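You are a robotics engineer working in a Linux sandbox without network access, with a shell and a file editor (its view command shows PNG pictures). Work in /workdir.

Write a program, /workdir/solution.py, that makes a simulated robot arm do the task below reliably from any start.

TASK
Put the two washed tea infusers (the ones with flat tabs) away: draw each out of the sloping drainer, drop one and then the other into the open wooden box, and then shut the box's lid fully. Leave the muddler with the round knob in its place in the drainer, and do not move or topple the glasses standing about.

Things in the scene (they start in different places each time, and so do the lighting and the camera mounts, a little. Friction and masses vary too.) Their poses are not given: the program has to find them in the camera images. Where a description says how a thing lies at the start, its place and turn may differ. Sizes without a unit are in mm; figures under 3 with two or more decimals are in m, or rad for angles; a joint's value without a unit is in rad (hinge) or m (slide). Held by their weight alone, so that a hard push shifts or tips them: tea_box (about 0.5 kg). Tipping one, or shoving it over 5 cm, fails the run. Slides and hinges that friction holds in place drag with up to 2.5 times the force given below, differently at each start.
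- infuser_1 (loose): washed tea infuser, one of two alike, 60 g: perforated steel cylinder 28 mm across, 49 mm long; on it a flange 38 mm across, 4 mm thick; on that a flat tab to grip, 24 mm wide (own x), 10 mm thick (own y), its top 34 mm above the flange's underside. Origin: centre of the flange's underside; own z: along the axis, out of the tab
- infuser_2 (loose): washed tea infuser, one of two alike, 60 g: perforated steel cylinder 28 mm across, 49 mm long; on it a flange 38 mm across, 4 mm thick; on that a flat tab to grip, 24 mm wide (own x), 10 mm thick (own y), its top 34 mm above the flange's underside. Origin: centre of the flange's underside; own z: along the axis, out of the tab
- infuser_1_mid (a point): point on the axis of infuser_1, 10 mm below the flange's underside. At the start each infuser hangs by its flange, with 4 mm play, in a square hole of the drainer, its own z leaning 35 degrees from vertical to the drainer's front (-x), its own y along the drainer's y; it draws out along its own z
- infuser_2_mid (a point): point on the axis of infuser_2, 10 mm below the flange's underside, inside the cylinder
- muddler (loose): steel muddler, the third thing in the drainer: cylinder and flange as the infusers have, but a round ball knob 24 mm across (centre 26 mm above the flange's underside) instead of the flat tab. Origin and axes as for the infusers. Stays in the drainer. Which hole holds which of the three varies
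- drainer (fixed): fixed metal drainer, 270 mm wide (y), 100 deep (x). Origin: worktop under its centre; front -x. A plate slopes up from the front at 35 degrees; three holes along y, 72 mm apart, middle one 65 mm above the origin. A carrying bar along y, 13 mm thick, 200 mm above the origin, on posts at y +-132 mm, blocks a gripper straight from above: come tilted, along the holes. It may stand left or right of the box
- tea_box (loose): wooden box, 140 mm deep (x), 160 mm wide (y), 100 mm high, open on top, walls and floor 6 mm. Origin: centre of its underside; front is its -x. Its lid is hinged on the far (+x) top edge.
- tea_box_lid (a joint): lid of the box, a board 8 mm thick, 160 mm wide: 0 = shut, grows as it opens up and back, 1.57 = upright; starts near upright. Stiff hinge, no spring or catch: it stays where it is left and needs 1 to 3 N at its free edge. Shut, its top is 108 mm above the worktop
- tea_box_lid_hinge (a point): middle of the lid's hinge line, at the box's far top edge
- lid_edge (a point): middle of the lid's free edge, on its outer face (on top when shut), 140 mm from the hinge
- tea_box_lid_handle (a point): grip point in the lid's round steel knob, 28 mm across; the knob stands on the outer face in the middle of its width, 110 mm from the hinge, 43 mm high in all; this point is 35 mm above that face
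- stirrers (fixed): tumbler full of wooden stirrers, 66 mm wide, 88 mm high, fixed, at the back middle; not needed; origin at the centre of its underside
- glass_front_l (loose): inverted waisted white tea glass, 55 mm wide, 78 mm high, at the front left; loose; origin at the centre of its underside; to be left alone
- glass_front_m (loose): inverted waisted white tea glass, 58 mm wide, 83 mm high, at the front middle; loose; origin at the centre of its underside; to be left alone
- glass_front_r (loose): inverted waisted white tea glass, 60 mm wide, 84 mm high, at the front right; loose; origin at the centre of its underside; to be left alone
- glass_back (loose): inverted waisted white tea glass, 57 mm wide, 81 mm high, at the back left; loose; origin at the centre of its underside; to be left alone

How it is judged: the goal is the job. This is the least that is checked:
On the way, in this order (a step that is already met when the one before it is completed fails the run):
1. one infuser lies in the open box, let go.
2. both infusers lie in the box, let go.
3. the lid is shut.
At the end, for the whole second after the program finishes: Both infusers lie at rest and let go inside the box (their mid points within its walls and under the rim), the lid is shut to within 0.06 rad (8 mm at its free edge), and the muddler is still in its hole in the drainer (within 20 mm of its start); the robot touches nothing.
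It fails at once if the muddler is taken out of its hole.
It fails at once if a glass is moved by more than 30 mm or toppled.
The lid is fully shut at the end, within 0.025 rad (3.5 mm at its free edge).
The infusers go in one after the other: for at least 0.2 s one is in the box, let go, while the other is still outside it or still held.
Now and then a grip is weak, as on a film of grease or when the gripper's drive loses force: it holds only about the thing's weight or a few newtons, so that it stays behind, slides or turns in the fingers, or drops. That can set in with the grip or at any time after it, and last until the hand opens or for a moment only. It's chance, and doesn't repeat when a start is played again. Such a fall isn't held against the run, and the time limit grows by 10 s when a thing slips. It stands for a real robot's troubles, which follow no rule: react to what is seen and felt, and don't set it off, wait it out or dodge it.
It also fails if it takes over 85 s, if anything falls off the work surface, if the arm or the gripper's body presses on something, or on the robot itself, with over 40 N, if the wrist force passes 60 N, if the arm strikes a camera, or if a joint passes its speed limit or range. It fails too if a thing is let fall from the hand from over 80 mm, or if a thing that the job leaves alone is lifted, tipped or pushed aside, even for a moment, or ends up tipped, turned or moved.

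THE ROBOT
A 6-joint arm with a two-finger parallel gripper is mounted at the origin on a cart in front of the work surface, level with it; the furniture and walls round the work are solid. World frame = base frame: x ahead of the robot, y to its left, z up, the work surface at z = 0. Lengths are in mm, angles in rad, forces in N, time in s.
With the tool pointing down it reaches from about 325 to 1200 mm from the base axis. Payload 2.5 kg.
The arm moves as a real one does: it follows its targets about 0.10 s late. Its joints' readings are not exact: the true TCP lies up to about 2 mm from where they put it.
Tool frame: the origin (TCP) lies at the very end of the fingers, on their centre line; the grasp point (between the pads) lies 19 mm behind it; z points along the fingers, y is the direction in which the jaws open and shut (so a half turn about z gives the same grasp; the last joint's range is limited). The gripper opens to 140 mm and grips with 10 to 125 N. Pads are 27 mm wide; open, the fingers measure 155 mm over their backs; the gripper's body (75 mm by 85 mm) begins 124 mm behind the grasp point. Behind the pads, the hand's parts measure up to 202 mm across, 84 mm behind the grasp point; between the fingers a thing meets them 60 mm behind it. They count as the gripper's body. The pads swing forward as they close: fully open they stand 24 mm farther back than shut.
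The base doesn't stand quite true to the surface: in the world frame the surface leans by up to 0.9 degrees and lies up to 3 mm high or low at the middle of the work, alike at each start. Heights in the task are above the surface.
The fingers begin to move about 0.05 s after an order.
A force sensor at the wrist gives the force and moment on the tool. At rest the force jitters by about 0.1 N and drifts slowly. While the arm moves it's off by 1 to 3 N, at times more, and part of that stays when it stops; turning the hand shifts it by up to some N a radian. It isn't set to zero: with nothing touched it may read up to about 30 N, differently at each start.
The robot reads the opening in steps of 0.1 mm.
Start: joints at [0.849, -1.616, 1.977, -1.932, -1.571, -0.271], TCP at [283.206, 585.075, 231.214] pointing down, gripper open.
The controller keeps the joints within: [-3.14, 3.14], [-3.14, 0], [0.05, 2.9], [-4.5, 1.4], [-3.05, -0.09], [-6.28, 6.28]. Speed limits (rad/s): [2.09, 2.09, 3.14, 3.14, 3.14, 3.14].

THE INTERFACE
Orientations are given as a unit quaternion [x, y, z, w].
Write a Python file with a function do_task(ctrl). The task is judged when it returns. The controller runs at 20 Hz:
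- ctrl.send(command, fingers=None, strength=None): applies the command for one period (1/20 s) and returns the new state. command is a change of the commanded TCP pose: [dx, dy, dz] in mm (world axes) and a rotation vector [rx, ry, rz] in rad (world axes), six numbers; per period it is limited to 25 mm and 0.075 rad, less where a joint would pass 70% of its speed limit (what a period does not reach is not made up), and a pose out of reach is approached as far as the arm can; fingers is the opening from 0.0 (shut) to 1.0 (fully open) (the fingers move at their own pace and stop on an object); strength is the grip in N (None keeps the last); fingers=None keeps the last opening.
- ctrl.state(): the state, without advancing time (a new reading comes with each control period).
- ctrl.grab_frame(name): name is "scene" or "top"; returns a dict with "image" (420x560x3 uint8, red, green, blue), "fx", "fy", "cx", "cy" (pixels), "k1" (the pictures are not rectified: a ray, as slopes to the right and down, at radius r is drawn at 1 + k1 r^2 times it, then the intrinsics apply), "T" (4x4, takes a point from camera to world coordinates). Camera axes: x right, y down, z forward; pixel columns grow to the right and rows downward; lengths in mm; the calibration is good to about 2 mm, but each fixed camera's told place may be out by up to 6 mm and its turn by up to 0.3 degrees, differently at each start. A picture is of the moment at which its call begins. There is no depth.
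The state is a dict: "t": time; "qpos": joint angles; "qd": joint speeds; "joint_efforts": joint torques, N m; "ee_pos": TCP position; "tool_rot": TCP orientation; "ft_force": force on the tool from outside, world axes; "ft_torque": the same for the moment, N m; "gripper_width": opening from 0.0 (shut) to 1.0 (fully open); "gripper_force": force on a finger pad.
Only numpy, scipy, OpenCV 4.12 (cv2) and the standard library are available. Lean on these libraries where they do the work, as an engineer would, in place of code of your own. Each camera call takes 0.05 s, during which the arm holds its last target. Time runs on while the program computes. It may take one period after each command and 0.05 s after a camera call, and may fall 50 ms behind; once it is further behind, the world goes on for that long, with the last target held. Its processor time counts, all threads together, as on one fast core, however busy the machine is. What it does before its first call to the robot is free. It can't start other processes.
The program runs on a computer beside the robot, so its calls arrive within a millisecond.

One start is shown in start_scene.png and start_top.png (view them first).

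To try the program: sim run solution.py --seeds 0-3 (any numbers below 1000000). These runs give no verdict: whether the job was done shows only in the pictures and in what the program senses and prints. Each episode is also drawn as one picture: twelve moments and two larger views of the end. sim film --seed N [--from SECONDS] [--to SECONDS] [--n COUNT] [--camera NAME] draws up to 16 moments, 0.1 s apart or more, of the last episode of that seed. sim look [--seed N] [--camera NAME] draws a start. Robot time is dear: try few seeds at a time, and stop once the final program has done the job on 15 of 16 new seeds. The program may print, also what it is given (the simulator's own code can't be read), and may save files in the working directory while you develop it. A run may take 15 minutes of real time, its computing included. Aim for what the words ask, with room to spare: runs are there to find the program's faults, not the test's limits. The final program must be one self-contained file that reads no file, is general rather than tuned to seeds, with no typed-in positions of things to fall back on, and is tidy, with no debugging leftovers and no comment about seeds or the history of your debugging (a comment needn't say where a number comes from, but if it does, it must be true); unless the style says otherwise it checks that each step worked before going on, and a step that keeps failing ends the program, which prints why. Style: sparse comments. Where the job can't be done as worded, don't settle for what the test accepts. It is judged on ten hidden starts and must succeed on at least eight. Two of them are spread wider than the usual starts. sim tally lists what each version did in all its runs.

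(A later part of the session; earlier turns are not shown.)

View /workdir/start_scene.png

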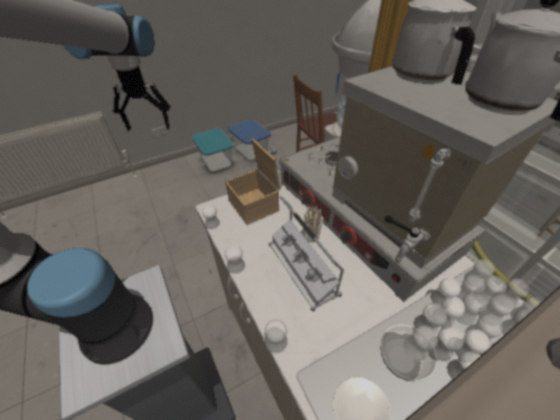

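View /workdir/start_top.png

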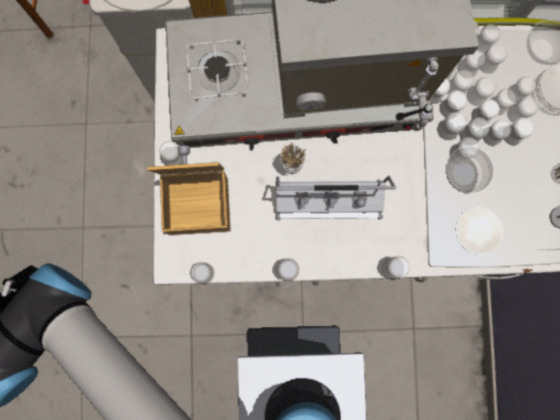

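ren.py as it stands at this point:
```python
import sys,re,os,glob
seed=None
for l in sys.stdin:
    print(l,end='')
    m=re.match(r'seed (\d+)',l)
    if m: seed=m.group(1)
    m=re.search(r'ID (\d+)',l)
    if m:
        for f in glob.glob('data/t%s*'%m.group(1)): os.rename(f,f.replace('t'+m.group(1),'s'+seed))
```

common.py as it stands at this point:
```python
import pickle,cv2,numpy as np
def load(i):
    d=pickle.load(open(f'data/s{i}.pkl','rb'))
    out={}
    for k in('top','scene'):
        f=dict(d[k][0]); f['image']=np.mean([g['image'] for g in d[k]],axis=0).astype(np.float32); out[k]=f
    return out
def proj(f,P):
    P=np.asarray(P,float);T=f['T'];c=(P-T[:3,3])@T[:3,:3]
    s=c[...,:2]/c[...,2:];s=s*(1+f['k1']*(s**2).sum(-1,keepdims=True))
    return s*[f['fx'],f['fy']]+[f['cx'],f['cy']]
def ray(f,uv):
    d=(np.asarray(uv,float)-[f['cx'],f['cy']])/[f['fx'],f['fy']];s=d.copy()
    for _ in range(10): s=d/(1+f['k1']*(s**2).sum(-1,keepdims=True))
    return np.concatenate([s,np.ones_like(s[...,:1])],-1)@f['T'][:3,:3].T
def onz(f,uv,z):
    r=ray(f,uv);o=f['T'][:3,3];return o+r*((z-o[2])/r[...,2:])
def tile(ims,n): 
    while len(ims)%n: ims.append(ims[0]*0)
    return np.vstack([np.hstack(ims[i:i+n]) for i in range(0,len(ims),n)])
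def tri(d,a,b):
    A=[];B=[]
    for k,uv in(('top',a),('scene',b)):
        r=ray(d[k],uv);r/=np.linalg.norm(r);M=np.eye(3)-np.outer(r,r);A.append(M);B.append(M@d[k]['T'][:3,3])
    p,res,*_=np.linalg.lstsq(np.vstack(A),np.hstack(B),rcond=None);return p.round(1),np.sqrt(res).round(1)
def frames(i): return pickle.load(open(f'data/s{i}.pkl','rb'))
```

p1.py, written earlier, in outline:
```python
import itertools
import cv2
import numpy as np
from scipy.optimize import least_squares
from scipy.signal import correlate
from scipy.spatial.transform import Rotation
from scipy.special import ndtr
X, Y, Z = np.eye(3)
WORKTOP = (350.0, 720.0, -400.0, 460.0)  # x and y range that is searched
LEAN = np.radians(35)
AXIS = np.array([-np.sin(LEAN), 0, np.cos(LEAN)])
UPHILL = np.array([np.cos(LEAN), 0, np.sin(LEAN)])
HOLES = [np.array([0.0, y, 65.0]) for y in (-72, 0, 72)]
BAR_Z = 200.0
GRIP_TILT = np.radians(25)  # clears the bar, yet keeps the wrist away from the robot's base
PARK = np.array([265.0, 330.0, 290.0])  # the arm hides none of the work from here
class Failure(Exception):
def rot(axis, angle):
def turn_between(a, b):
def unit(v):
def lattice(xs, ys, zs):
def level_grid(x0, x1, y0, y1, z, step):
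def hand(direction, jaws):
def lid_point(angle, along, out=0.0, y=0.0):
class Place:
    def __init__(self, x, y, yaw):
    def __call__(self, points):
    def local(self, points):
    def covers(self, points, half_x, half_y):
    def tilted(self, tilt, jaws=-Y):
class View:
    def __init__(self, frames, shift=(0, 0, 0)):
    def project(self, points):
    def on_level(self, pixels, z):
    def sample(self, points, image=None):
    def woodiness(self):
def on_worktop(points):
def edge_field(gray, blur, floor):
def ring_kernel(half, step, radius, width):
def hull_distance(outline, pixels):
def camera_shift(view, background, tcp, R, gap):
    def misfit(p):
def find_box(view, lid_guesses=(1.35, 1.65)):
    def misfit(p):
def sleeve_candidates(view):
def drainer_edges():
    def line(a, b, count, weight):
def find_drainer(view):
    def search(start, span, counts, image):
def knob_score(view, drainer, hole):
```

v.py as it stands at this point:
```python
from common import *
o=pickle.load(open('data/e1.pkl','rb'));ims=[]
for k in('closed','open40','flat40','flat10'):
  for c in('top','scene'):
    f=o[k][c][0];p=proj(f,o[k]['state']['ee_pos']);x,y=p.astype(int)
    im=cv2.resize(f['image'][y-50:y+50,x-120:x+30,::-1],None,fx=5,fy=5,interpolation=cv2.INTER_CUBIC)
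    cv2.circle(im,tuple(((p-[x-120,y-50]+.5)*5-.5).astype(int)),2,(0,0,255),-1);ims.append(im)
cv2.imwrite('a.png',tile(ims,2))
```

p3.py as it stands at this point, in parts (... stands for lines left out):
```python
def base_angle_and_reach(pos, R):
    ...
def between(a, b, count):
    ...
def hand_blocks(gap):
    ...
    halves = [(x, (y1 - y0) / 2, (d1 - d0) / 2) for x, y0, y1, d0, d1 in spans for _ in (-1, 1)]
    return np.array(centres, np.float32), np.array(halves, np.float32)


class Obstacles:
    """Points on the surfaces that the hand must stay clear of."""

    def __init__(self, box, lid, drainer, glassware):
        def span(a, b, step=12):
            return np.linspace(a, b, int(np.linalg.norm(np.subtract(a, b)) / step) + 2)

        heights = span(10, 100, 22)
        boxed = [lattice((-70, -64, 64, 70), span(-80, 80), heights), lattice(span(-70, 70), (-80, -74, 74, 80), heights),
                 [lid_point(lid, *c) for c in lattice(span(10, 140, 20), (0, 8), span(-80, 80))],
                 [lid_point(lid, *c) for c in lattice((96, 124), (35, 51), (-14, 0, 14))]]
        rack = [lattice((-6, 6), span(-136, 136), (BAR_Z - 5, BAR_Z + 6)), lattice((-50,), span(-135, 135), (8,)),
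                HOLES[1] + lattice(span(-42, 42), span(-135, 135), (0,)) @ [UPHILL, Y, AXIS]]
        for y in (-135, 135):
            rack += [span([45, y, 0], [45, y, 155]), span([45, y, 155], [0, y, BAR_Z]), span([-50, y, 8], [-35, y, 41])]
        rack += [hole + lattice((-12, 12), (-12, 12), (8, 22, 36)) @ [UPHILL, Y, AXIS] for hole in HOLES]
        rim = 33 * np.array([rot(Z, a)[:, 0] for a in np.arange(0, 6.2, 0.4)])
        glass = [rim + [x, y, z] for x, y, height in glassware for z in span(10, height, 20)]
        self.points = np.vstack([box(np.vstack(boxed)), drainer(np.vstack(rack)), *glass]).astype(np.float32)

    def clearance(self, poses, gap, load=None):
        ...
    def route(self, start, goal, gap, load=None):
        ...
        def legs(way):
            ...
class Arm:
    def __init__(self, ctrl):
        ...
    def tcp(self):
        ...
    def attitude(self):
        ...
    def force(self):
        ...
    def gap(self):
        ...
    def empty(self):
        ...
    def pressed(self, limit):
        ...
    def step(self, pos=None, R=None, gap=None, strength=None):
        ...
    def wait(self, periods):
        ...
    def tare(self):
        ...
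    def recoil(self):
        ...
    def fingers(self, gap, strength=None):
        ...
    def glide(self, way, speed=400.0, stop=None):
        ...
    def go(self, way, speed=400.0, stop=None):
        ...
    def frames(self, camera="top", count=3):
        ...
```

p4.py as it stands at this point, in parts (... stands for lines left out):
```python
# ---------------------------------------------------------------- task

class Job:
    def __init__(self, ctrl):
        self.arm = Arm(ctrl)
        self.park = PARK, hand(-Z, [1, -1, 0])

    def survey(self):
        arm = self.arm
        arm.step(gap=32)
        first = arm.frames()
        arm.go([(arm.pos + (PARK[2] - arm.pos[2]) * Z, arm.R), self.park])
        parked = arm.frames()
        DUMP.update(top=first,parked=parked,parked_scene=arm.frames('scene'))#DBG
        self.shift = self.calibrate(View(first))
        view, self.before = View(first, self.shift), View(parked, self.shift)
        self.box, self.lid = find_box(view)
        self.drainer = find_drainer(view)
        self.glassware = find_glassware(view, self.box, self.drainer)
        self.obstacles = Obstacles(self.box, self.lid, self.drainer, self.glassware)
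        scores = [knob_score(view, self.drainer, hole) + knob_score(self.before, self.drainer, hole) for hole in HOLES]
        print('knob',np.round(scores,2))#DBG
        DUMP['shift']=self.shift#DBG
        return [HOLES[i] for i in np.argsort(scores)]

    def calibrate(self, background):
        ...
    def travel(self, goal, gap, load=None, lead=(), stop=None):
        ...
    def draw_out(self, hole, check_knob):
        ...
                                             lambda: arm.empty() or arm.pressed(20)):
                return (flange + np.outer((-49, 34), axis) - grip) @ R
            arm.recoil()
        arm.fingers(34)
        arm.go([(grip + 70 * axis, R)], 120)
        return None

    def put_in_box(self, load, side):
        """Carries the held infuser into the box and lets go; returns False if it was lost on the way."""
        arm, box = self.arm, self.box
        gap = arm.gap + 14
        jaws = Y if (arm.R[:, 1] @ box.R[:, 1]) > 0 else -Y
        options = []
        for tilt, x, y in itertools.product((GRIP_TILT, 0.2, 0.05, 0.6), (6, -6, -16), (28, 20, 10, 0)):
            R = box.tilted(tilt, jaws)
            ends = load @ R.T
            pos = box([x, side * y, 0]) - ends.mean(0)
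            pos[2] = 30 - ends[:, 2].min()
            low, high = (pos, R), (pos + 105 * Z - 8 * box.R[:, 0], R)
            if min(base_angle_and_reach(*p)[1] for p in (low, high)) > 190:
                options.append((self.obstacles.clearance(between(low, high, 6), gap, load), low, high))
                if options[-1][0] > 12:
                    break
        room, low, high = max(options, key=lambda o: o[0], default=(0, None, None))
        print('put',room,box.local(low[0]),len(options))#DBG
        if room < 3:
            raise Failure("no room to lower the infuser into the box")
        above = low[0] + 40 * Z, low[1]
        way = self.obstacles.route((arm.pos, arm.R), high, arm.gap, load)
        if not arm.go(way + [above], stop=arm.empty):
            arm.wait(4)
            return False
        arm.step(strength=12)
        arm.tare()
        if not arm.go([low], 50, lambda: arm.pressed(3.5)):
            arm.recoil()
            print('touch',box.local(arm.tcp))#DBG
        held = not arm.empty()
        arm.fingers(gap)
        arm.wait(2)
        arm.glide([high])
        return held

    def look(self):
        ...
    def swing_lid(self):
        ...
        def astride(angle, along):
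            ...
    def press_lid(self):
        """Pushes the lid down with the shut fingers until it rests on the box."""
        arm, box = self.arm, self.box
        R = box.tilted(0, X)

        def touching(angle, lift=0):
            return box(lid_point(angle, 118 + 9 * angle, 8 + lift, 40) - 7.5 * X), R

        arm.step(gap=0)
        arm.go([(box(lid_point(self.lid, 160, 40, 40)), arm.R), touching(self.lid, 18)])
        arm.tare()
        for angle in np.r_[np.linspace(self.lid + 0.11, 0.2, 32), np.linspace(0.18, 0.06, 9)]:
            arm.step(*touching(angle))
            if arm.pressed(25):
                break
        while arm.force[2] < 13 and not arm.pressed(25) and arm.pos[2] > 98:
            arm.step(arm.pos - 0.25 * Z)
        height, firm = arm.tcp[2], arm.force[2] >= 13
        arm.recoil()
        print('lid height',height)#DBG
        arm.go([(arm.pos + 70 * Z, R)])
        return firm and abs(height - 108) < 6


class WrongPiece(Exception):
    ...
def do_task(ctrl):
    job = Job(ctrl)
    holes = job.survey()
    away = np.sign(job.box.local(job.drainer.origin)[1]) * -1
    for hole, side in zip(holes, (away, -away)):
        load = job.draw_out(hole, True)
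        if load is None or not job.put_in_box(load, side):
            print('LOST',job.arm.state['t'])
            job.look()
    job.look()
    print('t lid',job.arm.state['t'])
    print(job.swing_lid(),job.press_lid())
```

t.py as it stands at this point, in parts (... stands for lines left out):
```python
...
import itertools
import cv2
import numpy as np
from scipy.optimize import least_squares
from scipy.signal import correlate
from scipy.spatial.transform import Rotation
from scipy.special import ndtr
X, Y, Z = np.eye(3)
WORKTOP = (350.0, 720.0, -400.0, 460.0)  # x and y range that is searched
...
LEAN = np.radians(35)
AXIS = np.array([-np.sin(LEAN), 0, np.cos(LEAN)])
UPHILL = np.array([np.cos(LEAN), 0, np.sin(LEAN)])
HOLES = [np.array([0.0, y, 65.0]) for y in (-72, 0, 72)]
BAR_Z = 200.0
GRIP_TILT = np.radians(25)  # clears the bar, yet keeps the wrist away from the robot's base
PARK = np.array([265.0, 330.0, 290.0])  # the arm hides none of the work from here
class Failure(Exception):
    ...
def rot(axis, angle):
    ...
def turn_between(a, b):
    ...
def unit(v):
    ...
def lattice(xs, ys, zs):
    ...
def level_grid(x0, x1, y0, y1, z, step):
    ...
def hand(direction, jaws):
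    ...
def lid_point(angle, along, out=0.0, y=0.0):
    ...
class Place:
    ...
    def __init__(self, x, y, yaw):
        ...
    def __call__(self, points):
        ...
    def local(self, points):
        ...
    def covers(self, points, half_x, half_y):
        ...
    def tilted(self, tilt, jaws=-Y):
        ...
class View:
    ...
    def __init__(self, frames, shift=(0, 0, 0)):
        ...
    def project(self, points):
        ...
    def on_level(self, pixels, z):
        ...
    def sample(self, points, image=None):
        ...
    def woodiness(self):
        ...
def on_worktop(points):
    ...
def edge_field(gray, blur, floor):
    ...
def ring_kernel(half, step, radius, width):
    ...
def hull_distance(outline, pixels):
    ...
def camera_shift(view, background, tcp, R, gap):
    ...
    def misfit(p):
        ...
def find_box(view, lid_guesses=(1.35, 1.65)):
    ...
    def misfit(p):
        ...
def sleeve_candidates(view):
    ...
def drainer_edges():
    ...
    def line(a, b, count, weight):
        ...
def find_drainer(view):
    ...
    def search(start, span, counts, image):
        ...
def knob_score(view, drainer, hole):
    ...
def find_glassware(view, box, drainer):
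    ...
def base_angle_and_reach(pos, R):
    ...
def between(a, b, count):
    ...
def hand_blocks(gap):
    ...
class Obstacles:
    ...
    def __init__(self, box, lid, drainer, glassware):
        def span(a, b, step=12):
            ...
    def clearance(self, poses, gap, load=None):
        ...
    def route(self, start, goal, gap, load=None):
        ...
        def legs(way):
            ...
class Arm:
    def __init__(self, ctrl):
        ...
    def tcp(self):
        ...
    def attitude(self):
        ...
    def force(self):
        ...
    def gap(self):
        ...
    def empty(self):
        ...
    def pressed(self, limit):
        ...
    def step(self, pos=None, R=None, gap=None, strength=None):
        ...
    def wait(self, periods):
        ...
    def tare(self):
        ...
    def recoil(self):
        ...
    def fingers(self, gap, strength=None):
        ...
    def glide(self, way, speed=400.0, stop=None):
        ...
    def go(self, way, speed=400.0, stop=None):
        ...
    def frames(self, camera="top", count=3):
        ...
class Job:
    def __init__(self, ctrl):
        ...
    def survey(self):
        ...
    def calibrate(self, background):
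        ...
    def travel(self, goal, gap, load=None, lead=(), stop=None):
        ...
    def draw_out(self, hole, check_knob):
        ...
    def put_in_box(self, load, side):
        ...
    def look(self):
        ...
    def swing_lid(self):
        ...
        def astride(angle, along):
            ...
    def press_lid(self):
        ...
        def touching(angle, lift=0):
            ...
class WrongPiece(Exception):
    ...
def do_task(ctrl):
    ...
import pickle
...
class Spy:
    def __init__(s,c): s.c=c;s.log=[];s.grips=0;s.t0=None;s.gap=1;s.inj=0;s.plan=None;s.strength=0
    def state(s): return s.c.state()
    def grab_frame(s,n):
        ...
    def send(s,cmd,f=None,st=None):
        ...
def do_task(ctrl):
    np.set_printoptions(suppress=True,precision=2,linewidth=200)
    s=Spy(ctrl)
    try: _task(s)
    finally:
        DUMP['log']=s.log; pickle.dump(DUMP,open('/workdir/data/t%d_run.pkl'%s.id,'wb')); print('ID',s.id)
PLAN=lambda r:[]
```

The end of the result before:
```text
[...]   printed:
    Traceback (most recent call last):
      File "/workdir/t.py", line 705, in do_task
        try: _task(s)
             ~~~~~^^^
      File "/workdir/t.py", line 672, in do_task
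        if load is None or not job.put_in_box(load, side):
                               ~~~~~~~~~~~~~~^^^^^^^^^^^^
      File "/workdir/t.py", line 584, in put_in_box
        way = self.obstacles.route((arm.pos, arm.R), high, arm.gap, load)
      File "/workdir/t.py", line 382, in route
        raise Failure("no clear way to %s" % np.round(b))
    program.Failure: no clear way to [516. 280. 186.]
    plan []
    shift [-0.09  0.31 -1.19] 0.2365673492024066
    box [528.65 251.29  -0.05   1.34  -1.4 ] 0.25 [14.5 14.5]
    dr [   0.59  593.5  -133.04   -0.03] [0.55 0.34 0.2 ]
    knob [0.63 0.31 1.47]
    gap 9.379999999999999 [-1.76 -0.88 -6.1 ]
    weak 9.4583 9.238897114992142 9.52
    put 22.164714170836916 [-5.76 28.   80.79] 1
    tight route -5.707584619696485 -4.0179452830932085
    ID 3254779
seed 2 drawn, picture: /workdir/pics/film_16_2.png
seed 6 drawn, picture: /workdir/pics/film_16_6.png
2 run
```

```bash
cd /workdir; python3 - <<'E'
import pickle,numpy as np
np.set_printoptions(suppress=True,precision=2,linewidth=200)
for n in (2,6):
  for s in pickle.load(open(f'data/s{n}_run.pkl','rb'))['log'][-32:]:
    print('%.2f'%s['t'],s['ee_pos'],s['ft_force'],'%.1f %.1f'%(s['gripper_width']*140,s['gripper_force']))
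E
```

```text
8.26 [ 495.77 -201.7    81.52] [-2.73 -2.52 -6.69] 34.0 0.0
8.31 [ 497.28 -201.93   79.3 ] [-2.78 -2.26 -6.87] 34.0 0.0
8.36 [ 498.48 -202.11   77.54] [-3.07 -2.75 -6.47] 34.0 0.0
8.41 [ 499.34 -202.22   76.24] [-2.29 -2.77 -6.36] 34.0 0.0
8.46 [ 499.85 -202.31   75.5 ] [-2.04 -2.86 -6.51] 34.0 0.0
8.51 [ 500.1  -202.34   75.2 ] [-2.74 -2.93 -6.35] 34.0 0.0
8.56 [ 500.2  -202.37   75.1 ] [-2.74 -2.87 -6.29] 24.1 0.0
8.61 [ 500.24 -202.4    75.07] [-2.79 -2.96 -6.31] 11.6 0.0
8.66 [ 500.28 -202.47   75.14] [-7.1  -1.03 -0.93] 9.4 12.5
8.71 [ 500.28 -202.46   75.15] [-6.89 -1.21 -1.34] 9.4 12.4
8.76 [ 500.33 -202.64   75.33] [-8.74 -1.17  0.93] 7.8 45.1
8.81 [ 500.2  -202.58   75.4 ] [-3.57 -3.18 -4.32] 7.8 44.4
8.86 [ 499.97 -202.43   75.51] [-2.72 -2.91 -6.96] 7.8 44.2
8.91 [ 499.62 -202.3    75.96] [-2.1  -2.87 -6.81] 7.8 44.2
8.96 [ 499.   -202.19   76.88] [-2.35 -2.86 -7.19] 7.8 44.2
9.01 [ 498.02 -202.03   78.26] [-2.74 -2.71 -6.74] 7.8 44.2
9.06 [ 496.76 -201.81   80.16] [-2.13 -3.16 -6.56] 7.8 44.2
9.11 [ 495.18 -201.6    82.51] [-2.63 -3.02 -7.  ] 7.8 44.2
9.16 [ 493.34 -201.26   85.24] [-2.37 -3.49 -7.68] 7.8 44.2
9.21 [ 491.29 -200.94   88.33] [-2.17 -2.73 -8.13] 7.8 44.2
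9.26 [ 489.06 -200.56   91.66] [-2.51 -2.48 -7.57] 7.8 44.2
9.31 [ 486.7  -200.21   95.22] [-2.49 -2.77 -6.82] 7.8 44.2
9.36 [ 484.28 -199.81   98.87] [-2.57 -2.4  -6.08] 7.8 44.2
9.41 [ 481.85 -199.44  102.58] [-2.8  -2.11 -6.38] 7.8 44.2
9.46 [ 479.44 -199.06  106.21] [-2.23 -2.68 -6.35] 7.8 44.2
9.51 [ 477.14 -198.7   109.7 ] [-3.42 -3.64 -7.16] 7.8 44.2
9.56 [ 474.97 -198.39  112.98] [-2.49 -3.03 -6.51] 7.8 44.2
9.61 [ 473.02 -198.03  115.96] [-2.93 -3.29 -6.72] 7.8 44.2
9.66 [ 471.27 -197.79  118.57] [-2.33 -3.04 -6.43] 7.8 44.2
9.71 [ 469.83 -197.54  120.77] [-2.4  -3.35 -6.47] 7.8 44.2
9.76 [ 468.69 -197.37  122.5 ] [-3.38 -2.95 -6.74] 7.8 44.2
9.81 [ 467.89 -197.24  123.7 ] [-3.15 -2.86 -6.89] 7.8 44.2
8.51 [ 582.18 -132.73   79.28] [1.48 1.14 2.81] 34.0 0.0
8.56 [ 583.4  -132.75   77.52] [1.88 1.23 3.18] 34.0 0.0
8.61 [ 584.25 -132.77   76.22] [1.36 0.86 2.6 ] 34.0 0.0
8.66 [ 584.77 -132.78   75.53] [1.5  0.85 3.02] 34.0 0.0
8.71 [ 585.03 -132.8    75.17] [1.52 0.94 3.46] 34.0 0.0
8.76 [ 585.12 -132.8    75.05] [1.37 0.87 3.29] 34.0 0.0
8.81 [ 585.21 -132.82   75.08] [1.29 0.98 3.08] 24.1 0.0
8.86 [ 585.2  -132.8    75.05] [1.21 0.9  3.25] 11.6 0.0
8.91 [ 585.22 -132.86   75.12] [-3.54  1.75  8.4 ] 9.4 12.5
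8.96 [ 585.22 -132.87   75.13] [-2.85  1.52  7.68] 9.4 12.4
9.01 [ 585.22 -132.93   75.23] [-5.65  2.49 11.15] 7.8 45.5
9.06 [ 585.09 -133.     75.33] [0.39 0.18 4.35] 7.8 44.7
9.11 [ 584.9  -132.84   75.48] [2.01 1.   2.18] 7.8 44.4
9.16 [ 584.58 -132.81   75.97] [2.14 0.68 2.43] 7.8 44.4
9.21 [ 583.91 -132.77   76.85] [2.34 0.11 2.25] 7.8 44.4
9.26 [ 582.93 -132.72   78.24] [2.35 0.35 1.83] 7.8 44.4
9.31 [ 581.65 -132.71   80.14] [2.8  0.71 2.55] 7.8 44.4
9.36 [ 580.04 -132.66   82.47] [2.6  0.79 1.78] 7.8 44.4
9.41 [ 578.19 -132.6    85.2 ] [2.46 1.   1.91] 7.8 44.4
9.46 [ 576.09 -132.55   88.27] [1.56 0.92 2.14] 9.5 9.2
9.51 [ 573.87 -132.52   91.67] [1.3  0.77 1.93] 9.7 5.7
9.56 [ 571.49 -132.46   95.22] [1.9  0.39 2.31] 9.8 5.0
9.61 [ 569.05 -132.42   98.91] [1.49 0.55 2.78] 7.4 46.3
9.66 [ 566.56 -132.37  102.57] [1.91 0.91 1.72] 7.4 46.4
9.71 [ 564.11 -132.29  106.17] [0.89 1.28 2.09] 7.4 46.4
9.76 [ 561.77 -132.22  109.66] [1.12 0.49 2.9 ] 7.4 46.4
9.81 [ 559.58 -132.19  112.94] [1.59 0.65 3.04] 7.4 46.4
9.86 [ 557.58 -132.12  115.9 ] [1.1  1.34 2.35] 7.4 46.4
9.91 [ 555.84 -132.08  118.53] [0.87 1.32 2.87] 7.4 46.4
9.96 [ 554.37 -132.08  120.74] [0.65 0.89 2.47] 7.4 46.4
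10.01 [ 553.24 -132.03  122.48] [1.06 0.93 2.57] 7.4 46.4
10.06 [ 552.42 -131.97  123.66] [0.82 1.   2.85] 7.4 46.4
```

```bash
cd /workdir; python3 - <<'E'
s=open('p3.py').read()
s=s.replace("drainer, glassware):","drainer, occupied, glassware):").replace("for hole in HOLES]\n        rim","for hole in occupied]\n        rim")
open('p3.py','w').write(s)
s=open('p4.py').read()
s=s.replace("        self.obstacles = Obstacles(self.box, self.lid, self.drainer, self.glassware)\n","")
s=s.replace("    def survey(self):",'''    @property
    def obstacles(self):
        return Obstacles(self.box, self.lid, self.drainer, HOLES, self.glassware)

    def survey(self):''')
s=s.replace("def put_in_box(self, load, side):","def put_in_box(self, load, side, lift):")
s=s.replace('''        way = self.obstacles.route((arm.pos, arm.R), high, arm.gap, load)
''','''        lifted = arm.pos + lift, arm.R
        way = [lifted] + obstacles.route(lifted, high, arm.gap, load)
''')
s=s.replace("arm, box = self.arm, self.box\n        gap = arm.gap + 14","arm, box, obstacles = self.arm, self.box, self.obstacles\n        gap = arm.gap + 14").replace("options.append((self.obstacles.cl","options.append((obstacles.cl")
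s=s.replace("job.put_in_box(load, side)","job.put_in_box(load, side, job.drainer.R@[-22,0,62])")
open('p4.py','w').write(s)
E
(cat p1.py p3.py p4.py dev.py; echo "PLAN=lambda r:[]") > t.py; sim run t.py --seeds 2,6,3 | python3 ren.py
```

```text
seed 2: ran (39.95 s, 0.35 s of it while the program computed)
  peaks (forces smoothed over 0.04 s; joint_speed as a share of its limit): {'wrist_N': 14.37, 'joint_speed': 0.6}
  printed:
    plan []
    shift [-4.65 -2.9  -0.49] 0.3156741760922208
    box [443.9  269.    -0.14   1.53  -0.88] 0.28 [16.7 16.7]
    dr [   0.45  519.89 -132.67   -0.16] [0.42 0.32 0.23]
    knob [0.8  0.84 1.85]
    gap 9.379999999999999 [-1.93 -1.05 -6.13]
    put 22.16473582330947 [-5.76 28.   80.79] 1
    gap 9.379999999999999 [-1.95 -1.1  -6.71]
    put 22.164718989163724 [ -5.76 -28.    80.79] 1
    t lid 26.85
    lid gap 7.419999999999999 [-0.63  0.16  0.1 ]
    lid height 107.52800473493832
    True True
    ID 3273684
seed 6: ran (39.89 s, 0.39 s of it while the program computed)
  peaks (forces smoothed over 0.04 s; joint_speed as a share of its limit): {'wrist_N': 17.79, 'joint_speed': 0.59}
  printed:
    plan []
    shift [-0.09  0.31 -1.19] 0.2365673492024066
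    box [528.65 251.29  -0.05   1.34  -1.4 ] 0.25 [14.5 14.5]
    dr [   0.59  593.5  -133.04   -0.03] [0.55 0.34 0.2 ]
    knob [0.63 0.31 1.47]
    gap 9.379999999999999 [-1.84 -0.75 -5.78]
    put 22.164714170836916 [-5.76 28.   80.79] 1
    gap 9.52 [-1.81 -0.55 -5.67]
    put 22.164711847482998 [ -5.76 -28.    80.79] 1
    t lid 27.0917
    lid gap 7.419999999999999 [ 0.6  -0.41  0.89]
    lid height 107.36872897426721
    True True
    ID 3254779
seed 3: ran (39.09 s, 0.59 s of it while the program computed)
  peaks (forces smoothed over 0.04 s; joint_speed as a share of its limit): {'wrist_N': 15.7, 'joint_speed': 0.58}
  printed:
    plan []
    shift [1.1  1.64 0.42] 0.45895938568216577
    box [ 500.86 -199.28   -0.1     1.4    -1.28] 0.28 [16.  16.1]
    dr [  0.53 479.95  63.96   0.04] [0.48 0.44 0.23]
    knob [0.58 2.25 0.43]
    tight route 19.971111 25
    gap 9.379999999999999 [ 0.1  -0.89  0.34]
    put 22.16472041891624 [ -5.76 -28.    80.79] 1
    tight route 23.64603 25
    gap 9.379999999999999 [ 0.26 -0.53  0.65]
    put 22.16471581097707 [-5.76 28.   80.79] 1
    t lid 25.8417
    lid gap 7.419999999999999 [-0.57 -0.55 -0.24]
    lid height 110.7376652131206
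    True True
    ID 3425881
seed 2 drawn, picture: /workdir/pics/film_19_2.png
seed 3 drawn, picture: /workdir/pics/film_19_3.png
seed 6 drawn, picture: /workdir/pics/film_19_6.png
3 run
```

View /workdir/pics/film_19_2.png

```bash
cd /workdir; python3 - <<'E'
import pickle,numpy as np
np.set_printoptions(suppress=True,precision=2,linewidth=200)
for n in (2,3):
  L=pickle.load(open(f'data/s{n}_run.pkl','rb'))['log']
  for s in L[-205:-10:4]:
    print('%.2f'%s['t'],s['ee_pos'],s['ft_force']-L[-205]['ft_force'],'%.1f %.1f'%(s['gripper_width']*140,s['gripper_force']))
E
(cat p1.py p3.py p4.py dev.py; echo "PLAN=lambda r:list(r.uniform(0.4,3.6,2))") | sed 's/^    job.look()$/    return/' > t.py; sim run t.py --seeds 20-25 | python3 ren.py
```

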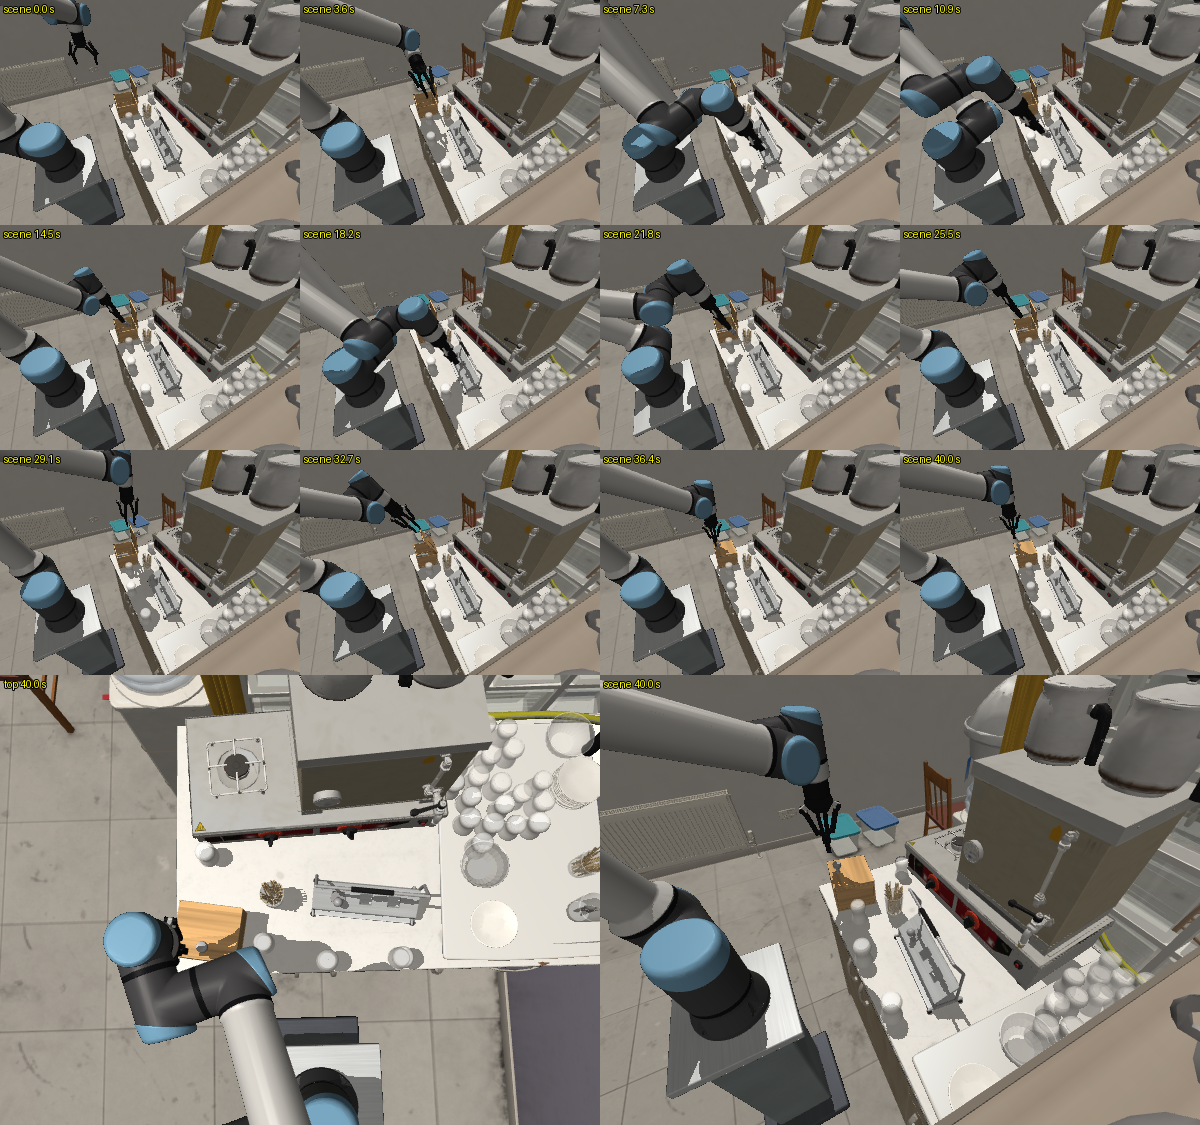

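```text
28.45 [514.68 297.34 271.97] [0. 0. 0.] 42.0 0.0
28.65 [515.59 297.3  272.  ] [-0.84 -0.27  0.36] 42.0 0.0
28.85 [515.83 297.33 268.77] [-1.02  0.15  1.06] 42.0 0.0
29.05 [516.28 297.26 257.32] [-0.41 -0.91  0.83] 42.0 0.0
29.25 [516.8  297.17 241.8 ] [-0.96 -0.34  0.77] 42.0 0.0
29.45 [517.26 297.04 228.72] [-0.52 -0.26  0.27] 42.0 0.0
29.65 [517.44 297.01 223.25] [-1.   -0.35  0.38] 42.0 0.0
29.85 [517.52 297.06 223.07] [-3.27  0.61  2.21] 7.6 11.1
30.05 [517.83 297.06 222.95] [-2.33 -1.51  7.92] 7.4 10.3
30.25 [517.83 297.17 222.86] [-2.4  -1.77 12.95] 7.4 10.8
30.45 [512.99 297.84 222.61] [ 0.35 -2.51 11.49] 7.4 10.9
30.65 [504.99 299.1  222.  ] [-1.63 -2.18 13.58] 7.4 11.2
30.85 [496.85 300.3  220.85] [-1.83 -1.51 13.17] 7.4 11.2
31.05 [488.78 301.51 219.16] [-1.97 -0.42 12.82] 7.4 11.3
31.25 [480.84 302.67 216.86] [-3.6  -0.5  13.93] 7.4 11.5
31.45 [473.06 303.81 214.1 ] [-3.9   0.29 13.48] 7.4 11.5
31.65 [465.44 304.92 210.78] [-5.03  0.65 14.43] 7.4 11.6
31.85 [458.   305.95 206.73] [-4.65  1.9  10.95] 7.4 10.9
32.05 [452.12 306.69 202.87] [-6.06  2.86 11.05] 7.4 10.6
32.25 [451.31 306.37 201.72] [-2.04  0.03  1.29] 30.0 0.0
32.45 [448.68 306.54 204.93] [-1.11  0.37 -0.5 ] 30.0 0.0
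32.65 [431.8  309.2  229.57] [-3.64 -0.16  1.86] 30.0 0.0
32.85 [426.83 309.9  236.71] [-2.13  0.27  1.36] 30.0 0.0
33.05 [435.39 309.09 240.97] [-3.34  0.11  0.38] 0.0 0.0
33.25 [456.88 307.53 250.51] [-2.1  -0.87  1.2 ] 0.0 0.0
33.45 [459.09 307.46 241.52] [-2.73 -0.2   2.07] 0.0 0.0
33.65 [459.69 307.29 228.47] [-1.1   0.09  0.84] 0.0 0.0
33.85 [459.94 307.09 219.5 ] [-0.43 -0.5  -0.23] 0.0 0.0
34.05 [459.59 307.14 218.06] [-0.8  -0.14  0.22] 0.0 0.0
34.25 [456.04 307.73 215.16] [ 0.21 -0.71  0.45] 0.0 0.0
34.45 [444.96 309.36 207.62] [ 0.78 -0.22  2.17] -0.0 1.2
34.65 [434.26 310.88 198.78] [0.78 0.24 2.19] -0.0 1.2
34.85 [424.67 312.27 188.84] [0.39 0.21 2.59] -0.0 1.2
35.05 [416.28 313.46 177.97] [-0.97  0.48  2.6 ] -0.0 1.2
35.25 [409.12 314.46 166.3 ] [-1.48  0.53  3.39] 0.0 1.2
35.45 [403.34 315.22 153.98] [-2.3   1.22  3.13] 0.0 1.2
35.65 [399.01 315.79 141.22] [-2.05  0.81  3.26] 0.0 1.2
35.85 [396.22 316.12 129.49] [-2.37  0.11  2.94] 0.0 1.1
36.05 [395.23 316.27 122.12] [-3.27  0.11  2.56] 0.0 1.1
36.25 [394.61 316.35 115.64] [-2.72  0.85  2.21] 0.0 1.1
36.45 [394.6  316.34 114.12] [-3.45 -0.16  2.54] 0.0 1.1
36.65 [394.61 316.35 113.12] [-3.06 -0.21  2.59] 0.0 1.1
36.85 [394.58 316.35 112.12] [-2.71  0.22  2.42] 0.0 1.1
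37.05 [394.61 316.33 111.13] [-2.96  0.4   2.72] 0.0 1.1
37.25 [394.59 316.34 110.11] [-3.07  0.28  2.47] 0.0 1.1
37.45 [394.59 316.32 109.11] [-3.14  0.33  2.57] 0.0 1.1
37.65 [394.6  316.35 108.12] [-2.95  0.11  2.82] 0.0 1.2
37.85 [394.95 316.48 107.53] [-5.35 -0.71 13.71] 0.0 6.5
38.05 [395.23 316.62 108.15] [-0.95 -0.1   0.4 ] 0.0 0.0
27.59 [413.58  71.34 279.68] [0. 0. 0.] 42.0 0.0
27.79 [452.22   3.45 276.96] [-1.22 -0.51  2.63] 42.0 0.0
27.99 [487.34 -58.35 274.5 ] [-0.15 -0.44  1.22] 42.0 0.0
28.19 [ 516.17 -109.21  272.36] [-0.18 -0.97  1.08] 42.0 0.0
28.39 [ 536.55 -145.13  270.85] [-1.13 -0.58  2.87] 42.0 0.0
28.59 [ 546.88 -163.37  270.06] [-1.02 -0.08  1.46] 42.0 0.0
28.79 [ 548.41 -165.98  270.  ] [-1.67  0.66  2.11] 42.0 0.0
28.99 [ 548.84 -166.03  268.43] [-1.48  0.47  2.61] 42.0 0.0
29.19 [ 550.48 -166.23  258.9 ] [-2.18  0.66  1.82] 42.0 0.0
29.39 [ 553.07 -166.51  244.14] [-1.88  0.93  3.15] 42.0 0.0
29.59 [ 555.45 -166.7   230.03] [-1.66  0.54  1.9 ] 42.0 0.0
29.79 [ 556.72 -166.79  222.46] [-1.67  0.87  1.51] 42.0 0.0
29.99 [ 556.93 -166.85  221.79] [-1.62  0.61  2.42] 19.7 0.0
30.19 [ 556.99 -166.85  221.62] [-2.42  1.65  5.32] 7.4 12.6
30.39 [ 557.62 -167.07  221.52] [-2.95  4.83 14.42] 7.4 13.6
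30.59 [ 554.02 -166.7   220.9 ] [-1.39  3.98 13.5 ] 7.4 13.4
30.79 [ 546.35 -165.9   219.31] [-2.75  5.58 14.87] 7.4 13.5
30.99 [ 538.32 -165.11  217.06] [-3.01  5.65 13.63] 7.4 13.4
31.19 [ 530.58 -164.31  214.25] [-4.07  6.09 13.94] 7.4 13.4
31.39 [ 523.   -163.54  210.84] [-3.85  5.42 12.87] 7.4 13.4
31.59 [ 515.77 -162.87  206.95] [-4.2   4.73 13.23] 7.4 13.4
31.79 [ 509.11 -162.12  202.65] [-7.91  3.47 13.37] 7.4 13.7
31.99 [ 507.52 -161.84  200.92] [-1.61  0.68  2.08] 28.6 0.0
32.19 [ 506.83 -161.63  201.66] [-1.02  0.63  0.86] 30.0 0.0
32.39 [ 491.89 -160.2   222.59] [-2.82  0.01  2.11] 30.0 0.0
32.59 [ 482.56 -159.45  236.56] [-1.76  0.24  2.42] 30.0 0.0
32.79 [ 485.91 -159.28  238.43] [-3.5   1.39  1.9 ] 0.3 0.0
32.99 [ 509.29 -160.34  250.29] [-1.86 -0.43  2.37] 0.0 0.0
33.19 [ 514.08 -160.37  244.82] [-3.92  0.48  1.61] 0.0 0.0
33.39 [ 514.7  -160.53  231.98] [-1.14 -0.31  3.19] 0.0 0.0
33.59 [ 515.22 -160.62  221.05] [ 0.25 -0.31  1.87] 0.0 0.0
33.79 [ 515.17 -160.55  218.09] [-1.25  0.59  1.71] 0.0 0.0
33.99 [ 513.8  -160.56  216.96] [-0.63  0.28  2.5 ] 0.0 0.0
34.19 [ 503.09 -159.34  209.48] [0.51 0.3  2.58] -0.0 0.7
34.39 [ 492.07 -158.17  200.84] [-0.5   0.34  2.39] -0.0 0.7
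34.59 [ 482.19 -157.18  191.24] [0.   0.88 2.38] -0.0 0.7
34.79 [ 473.52 -156.34  180.64] [0.02 0.54 2.23] -0.0 0.6
34.99 [ 466.08 -155.56  169.16] [0.48 0.49 2.51] -0.0 0.6
35.19 [ 459.98 -154.95  157.06] [-1.36  0.03  2.69] -0.0 0.6
35.39 [ 455.22 -154.49  144.4 ] [-2.16  0.57  3.85] 0.0 0.6
35.59 [ 451.97 -154.11  131.81] [-2.49  0.06  3.29] 0.0 0.6
35.79 [ 450.67 -153.96  123.84] [-1.79  0.27  3.47] 0.0 0.6
35.99 [ 450.   -153.87  116.81] [-2.58  0.4   3.31] 0.0 0.6
36.19 [ 449.87 -153.85  114.35] [-2.61  0.84  3.26] 0.0 0.6
36.39 [ 449.87 -153.85  113.33] [-2.95  0.66  3.02] 0.0 0.6
36.59 [ 449.87 -153.85  112.33] [-2.92  0.72  3.22] 0.0 0.6
36.79 [ 449.89 -153.84  111.35] [-2.85  0.46  3.21] 0.0 0.6
36.99 [ 450.1  -154.03  110.74] [-6.33  3.91 15.94] 0.0 6.9
37.19 [ 450.33 -154.25  111.39] [-1.36  0.74  2.07] 0.0 0.0
seed 20: ran (22.9 s, 0.6 s of it while the program computed)
  peaks (forces smoothed over 0.04 s; joint_speed as a share of its limit): {'wrist_N': 5.37, 'joint_speed': 0.59}
  printed:
    plan [np.float64(0.5719662983700495), np.float64(2.40726272685516)]
    shift [ 1.95  3.42 -0.82] 0.23812556298941442
    box [432.79 -89.05   0.14   1.46  -0.97] 0.26 [14.9 14.9]
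    dr [  0.48 508.61 190.01   0.02] [0.42 0.27 0.18]
    knob [0.77 0.54 1.37]
    tight route 23.20279 25
    gap 9.379999999999999 [-0.06  0.02  0.04]
    INJECT 9.25 [486.58 189.55  95.19]
    LOST 10.5
    gap 9.379999999999999 [-0.04 -0.21 -1.3 ]
    put 22.16471574054593 [-5.76 28.   80.79] 1
    INJECT 17.85 [385.21  14.75 186.59]
    LOST 18.4
    ID 3477043
seed 21: ran (22.67 s, 0.78 s of it while the program computed)
  peaks (forces smoothed over 0.04 s; joint_speed as a share of its limit): {'wrist_N': 11.44, 'joint_speed': 0.58}
  printed:
    plan [np.float64(0.8381215880467462), np.float64(1.511245522858172)]
    shift [-4.21 -6.51 -1.29] 0.17749704860909502
    box [531.06 187.    -0.12  -4.88  -1.03] 0.27 [15.1 15.1]
    dr [   0.48  518.73 -157.21   -0.16] [0.43 0.24 0.23]
    knob [2.03 1.14 0.84]
    gap 9.379999999999999 [-2.06 -0.78 -6.03]
    INJECT 9.725 [496.76 -80.75 112.97]
    put 20.559992 [-5.76 28.   80.79] 1
    LOST 10.275
    gap 9.379999999999999 [-1.93 -1.04 -6.58]
    put 22.164709524137386 [ -5.76 -28.    80.79] 1
    INJECT 18.325 [ 459.   -144.21  180.42]
    LOST 18.875
    ID 3403201
seed 22: ran (25.64 s, 0.49 s of it while the program computed)
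  peaks (forces smoothed over 0.04 s; joint_speed as a share of its limit): {'wrist_N': 9.72, 'joint_speed': 0.58}
  printed:
    plan [np.float64(2.828518642310195), np.float64(2.5632751923368926)]
    shift [ 1.33  0.72 -0.86] 0.25075736384669595
    box [ 489.92 -182.4     0.1     1.32   -1.33] 0.28 [20.1 20.1]
    dr [  0.5  496.71 117.78   0.07] [0.43 0.22 0.18]
    knob [2.34 0.32 0.69]
    tight route 22.656399 25
    gap 9.379999999999999 [-1.4  -0.11 -4.2 ]
    put 22.164714619516268 [ -5.76 -28.    80.79] 1
    INJECT 11.3417 [ 477.38 -200.23  185.6 ]
    LOST 11.8917
    gap 9.379999999999999 [-1.12 -0.01 -3.06]
    put 22.164751487708244 [-5.76 28.   80.79] 1
    INJECT 20.6417 [463.66 -80.04 186.04]
    LOST 21.1917
    ID 3437086
seed 23: ran (25.33 s, 0.28 s of it while the program computed)
  peaks (forces smoothed over 0.04 s; joint_speed as a share of its limit): {'wrist_N': 10.06, 'joint_speed': 0.59}
  printed:
    plan [np.float64(3.4385408159978), np.float64(1.2307797453842835)]
    shift [-1.09  1.96 -0.8 ] 0.17446971246255066
    box [508.32 253.72  -0.09  -4.84  -1.06] 0.27 [13.6 13.6]
    dr [  0.55 481.25 -42.95  -0.14] [0.48 0.26 0.22]
    knob [1.72 1.04 0.73]
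    tight route 19.971134 25
    gap 9.379999999999999 [-0.5  -0.16 -1.69]
    put 22.164702620746638 [-5.76 28.   80.79] 1
    INJECT 12.4333 [505.02 282.1  120.33]
    LOST 14.5333
    gap 9.379999999999999 [-0.1  -0.66 -0.98]
    put 22.16471106217702 [ -5.76 -28.    80.79] 1
    INJECT 21.1333 [438.08 -36.78 128.55]
    LOST 21.6833
    ID 3245882
seed 24: ran (20.28 s, 0.28 s of it while the program computed)
  peaks (forces smoothed over 0.04 s; joint_speed as a share of its limit): {'wrist_N': 8.83, 'joint_speed': 0.59}
  printed:
    plan [np.float64(1.0841394411089862), np.float64(1.4964753501789043)]
    shift [  4.89 -10.12  -1.34] 0.4476083182149605
    box [ 543.81 -170.84   -0.12    1.5    -1.48] 0.27 [ 12.7 136.6]
    dr [  0.51 496.04 103.     0.04] [0.46 0.27 0.19]
    knob [0.65 2.45 1.05]
    tight route 21.242344 25
    gap 9.379999999999999 [-1.49 -0.62 -4.46]
    put 22.16477708286181 [ -5.76 -28.    80.79] 1
    INJECT 9.3833 [457.53  29.58 123.7 ]
    LOST 9.9333
    gap 9.379999999999999 [-0.6  -0.02 -2.82]
    put 22.164751547281135 [-5.76 28.   80.79] 1
    INJECT 16.4833 [434.84 172.03 173.07]
    LOST 17.0333
    ID 3396778
seed 25: ran (29.19 s, 0.89 s of it while the program computed)
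  peaks (forces smoothed over 0.04 s; joint_speed as a share of its limit): {'wrist_N': 5.6, 'joint_speed': 0.59}
  printed:
    plan [np.float64(3.0716457837013365), np.float64(3.2842019202045347)]
    shift [ 5.08 -0.17 -1.16] 0.22579006500447893
    box [506.93 227.09   0.09   1.46  -1.42] 0.28 [15.5 15.5]
    dr [  0.56 536.5  -91.07  -0.04] [0.5  0.27 0.14]
    knob [-0.03 -0.04  2.76]
    gap 9.379999999999999 [ 0.16  0.09 -0.11]
    put 22.164723716249128 [-5.76 28.   80.79] 1
    weak 10.2917 8.45091238617897 9.659999999999997
    INJECT 12.0417 [496.15 254.29 143.95]
    LOST 14.6417
    gap 9.379999999999999 [-0.02 -0.07 -0.67]
    put 22.16470788398908 [ -5.76 -28.    80.79] 1
    INJECT 23.6917 [503.48 198.66 120.59]
    LOST 25.9917
    ID 3230740
seed 20 drawn, picture: /workdir/pics/film_25_20.png
seed 21 drawn, picture: /workdir/pics/film_25_21.png
seed 22 drawn, picture: /workdir/pics/film_25_22.png
seed 23 drawn, picture: /workdir/pics/film_25_23.png
seed 24 drawn, picture: /workdir/pics/film_25_24.png
seed 25 drawn, picture: /workdir/pics/film_25_25.png
6 run
```

```bash
cd /workdir; cat > v.py <<'E'
from common import *
from p1 import *
import sys
ims=[]
for n in map(int,sys.argv[1:]):
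    D=pickle.load(open(f'data/s{n}_run.pkl','rb'))
    for t,s in D['looks']:
        v=View(t,D['shift']);g=level_grid(330,650,-330,370,15,1.15)[::-1,::-1]
        im=v.sample(g,v.rgb)[...,::-1].clip(0,255).astype('u1').copy();cv2.putText(im,str(n),(0,15),0,.6,(0,0,255));ims.append(im)
cv2.imwrite('a.png',tile(ims,3))
E
python3 v.py 2 3 6 20 21 22 23 24 25
```

View /workdir/a.png

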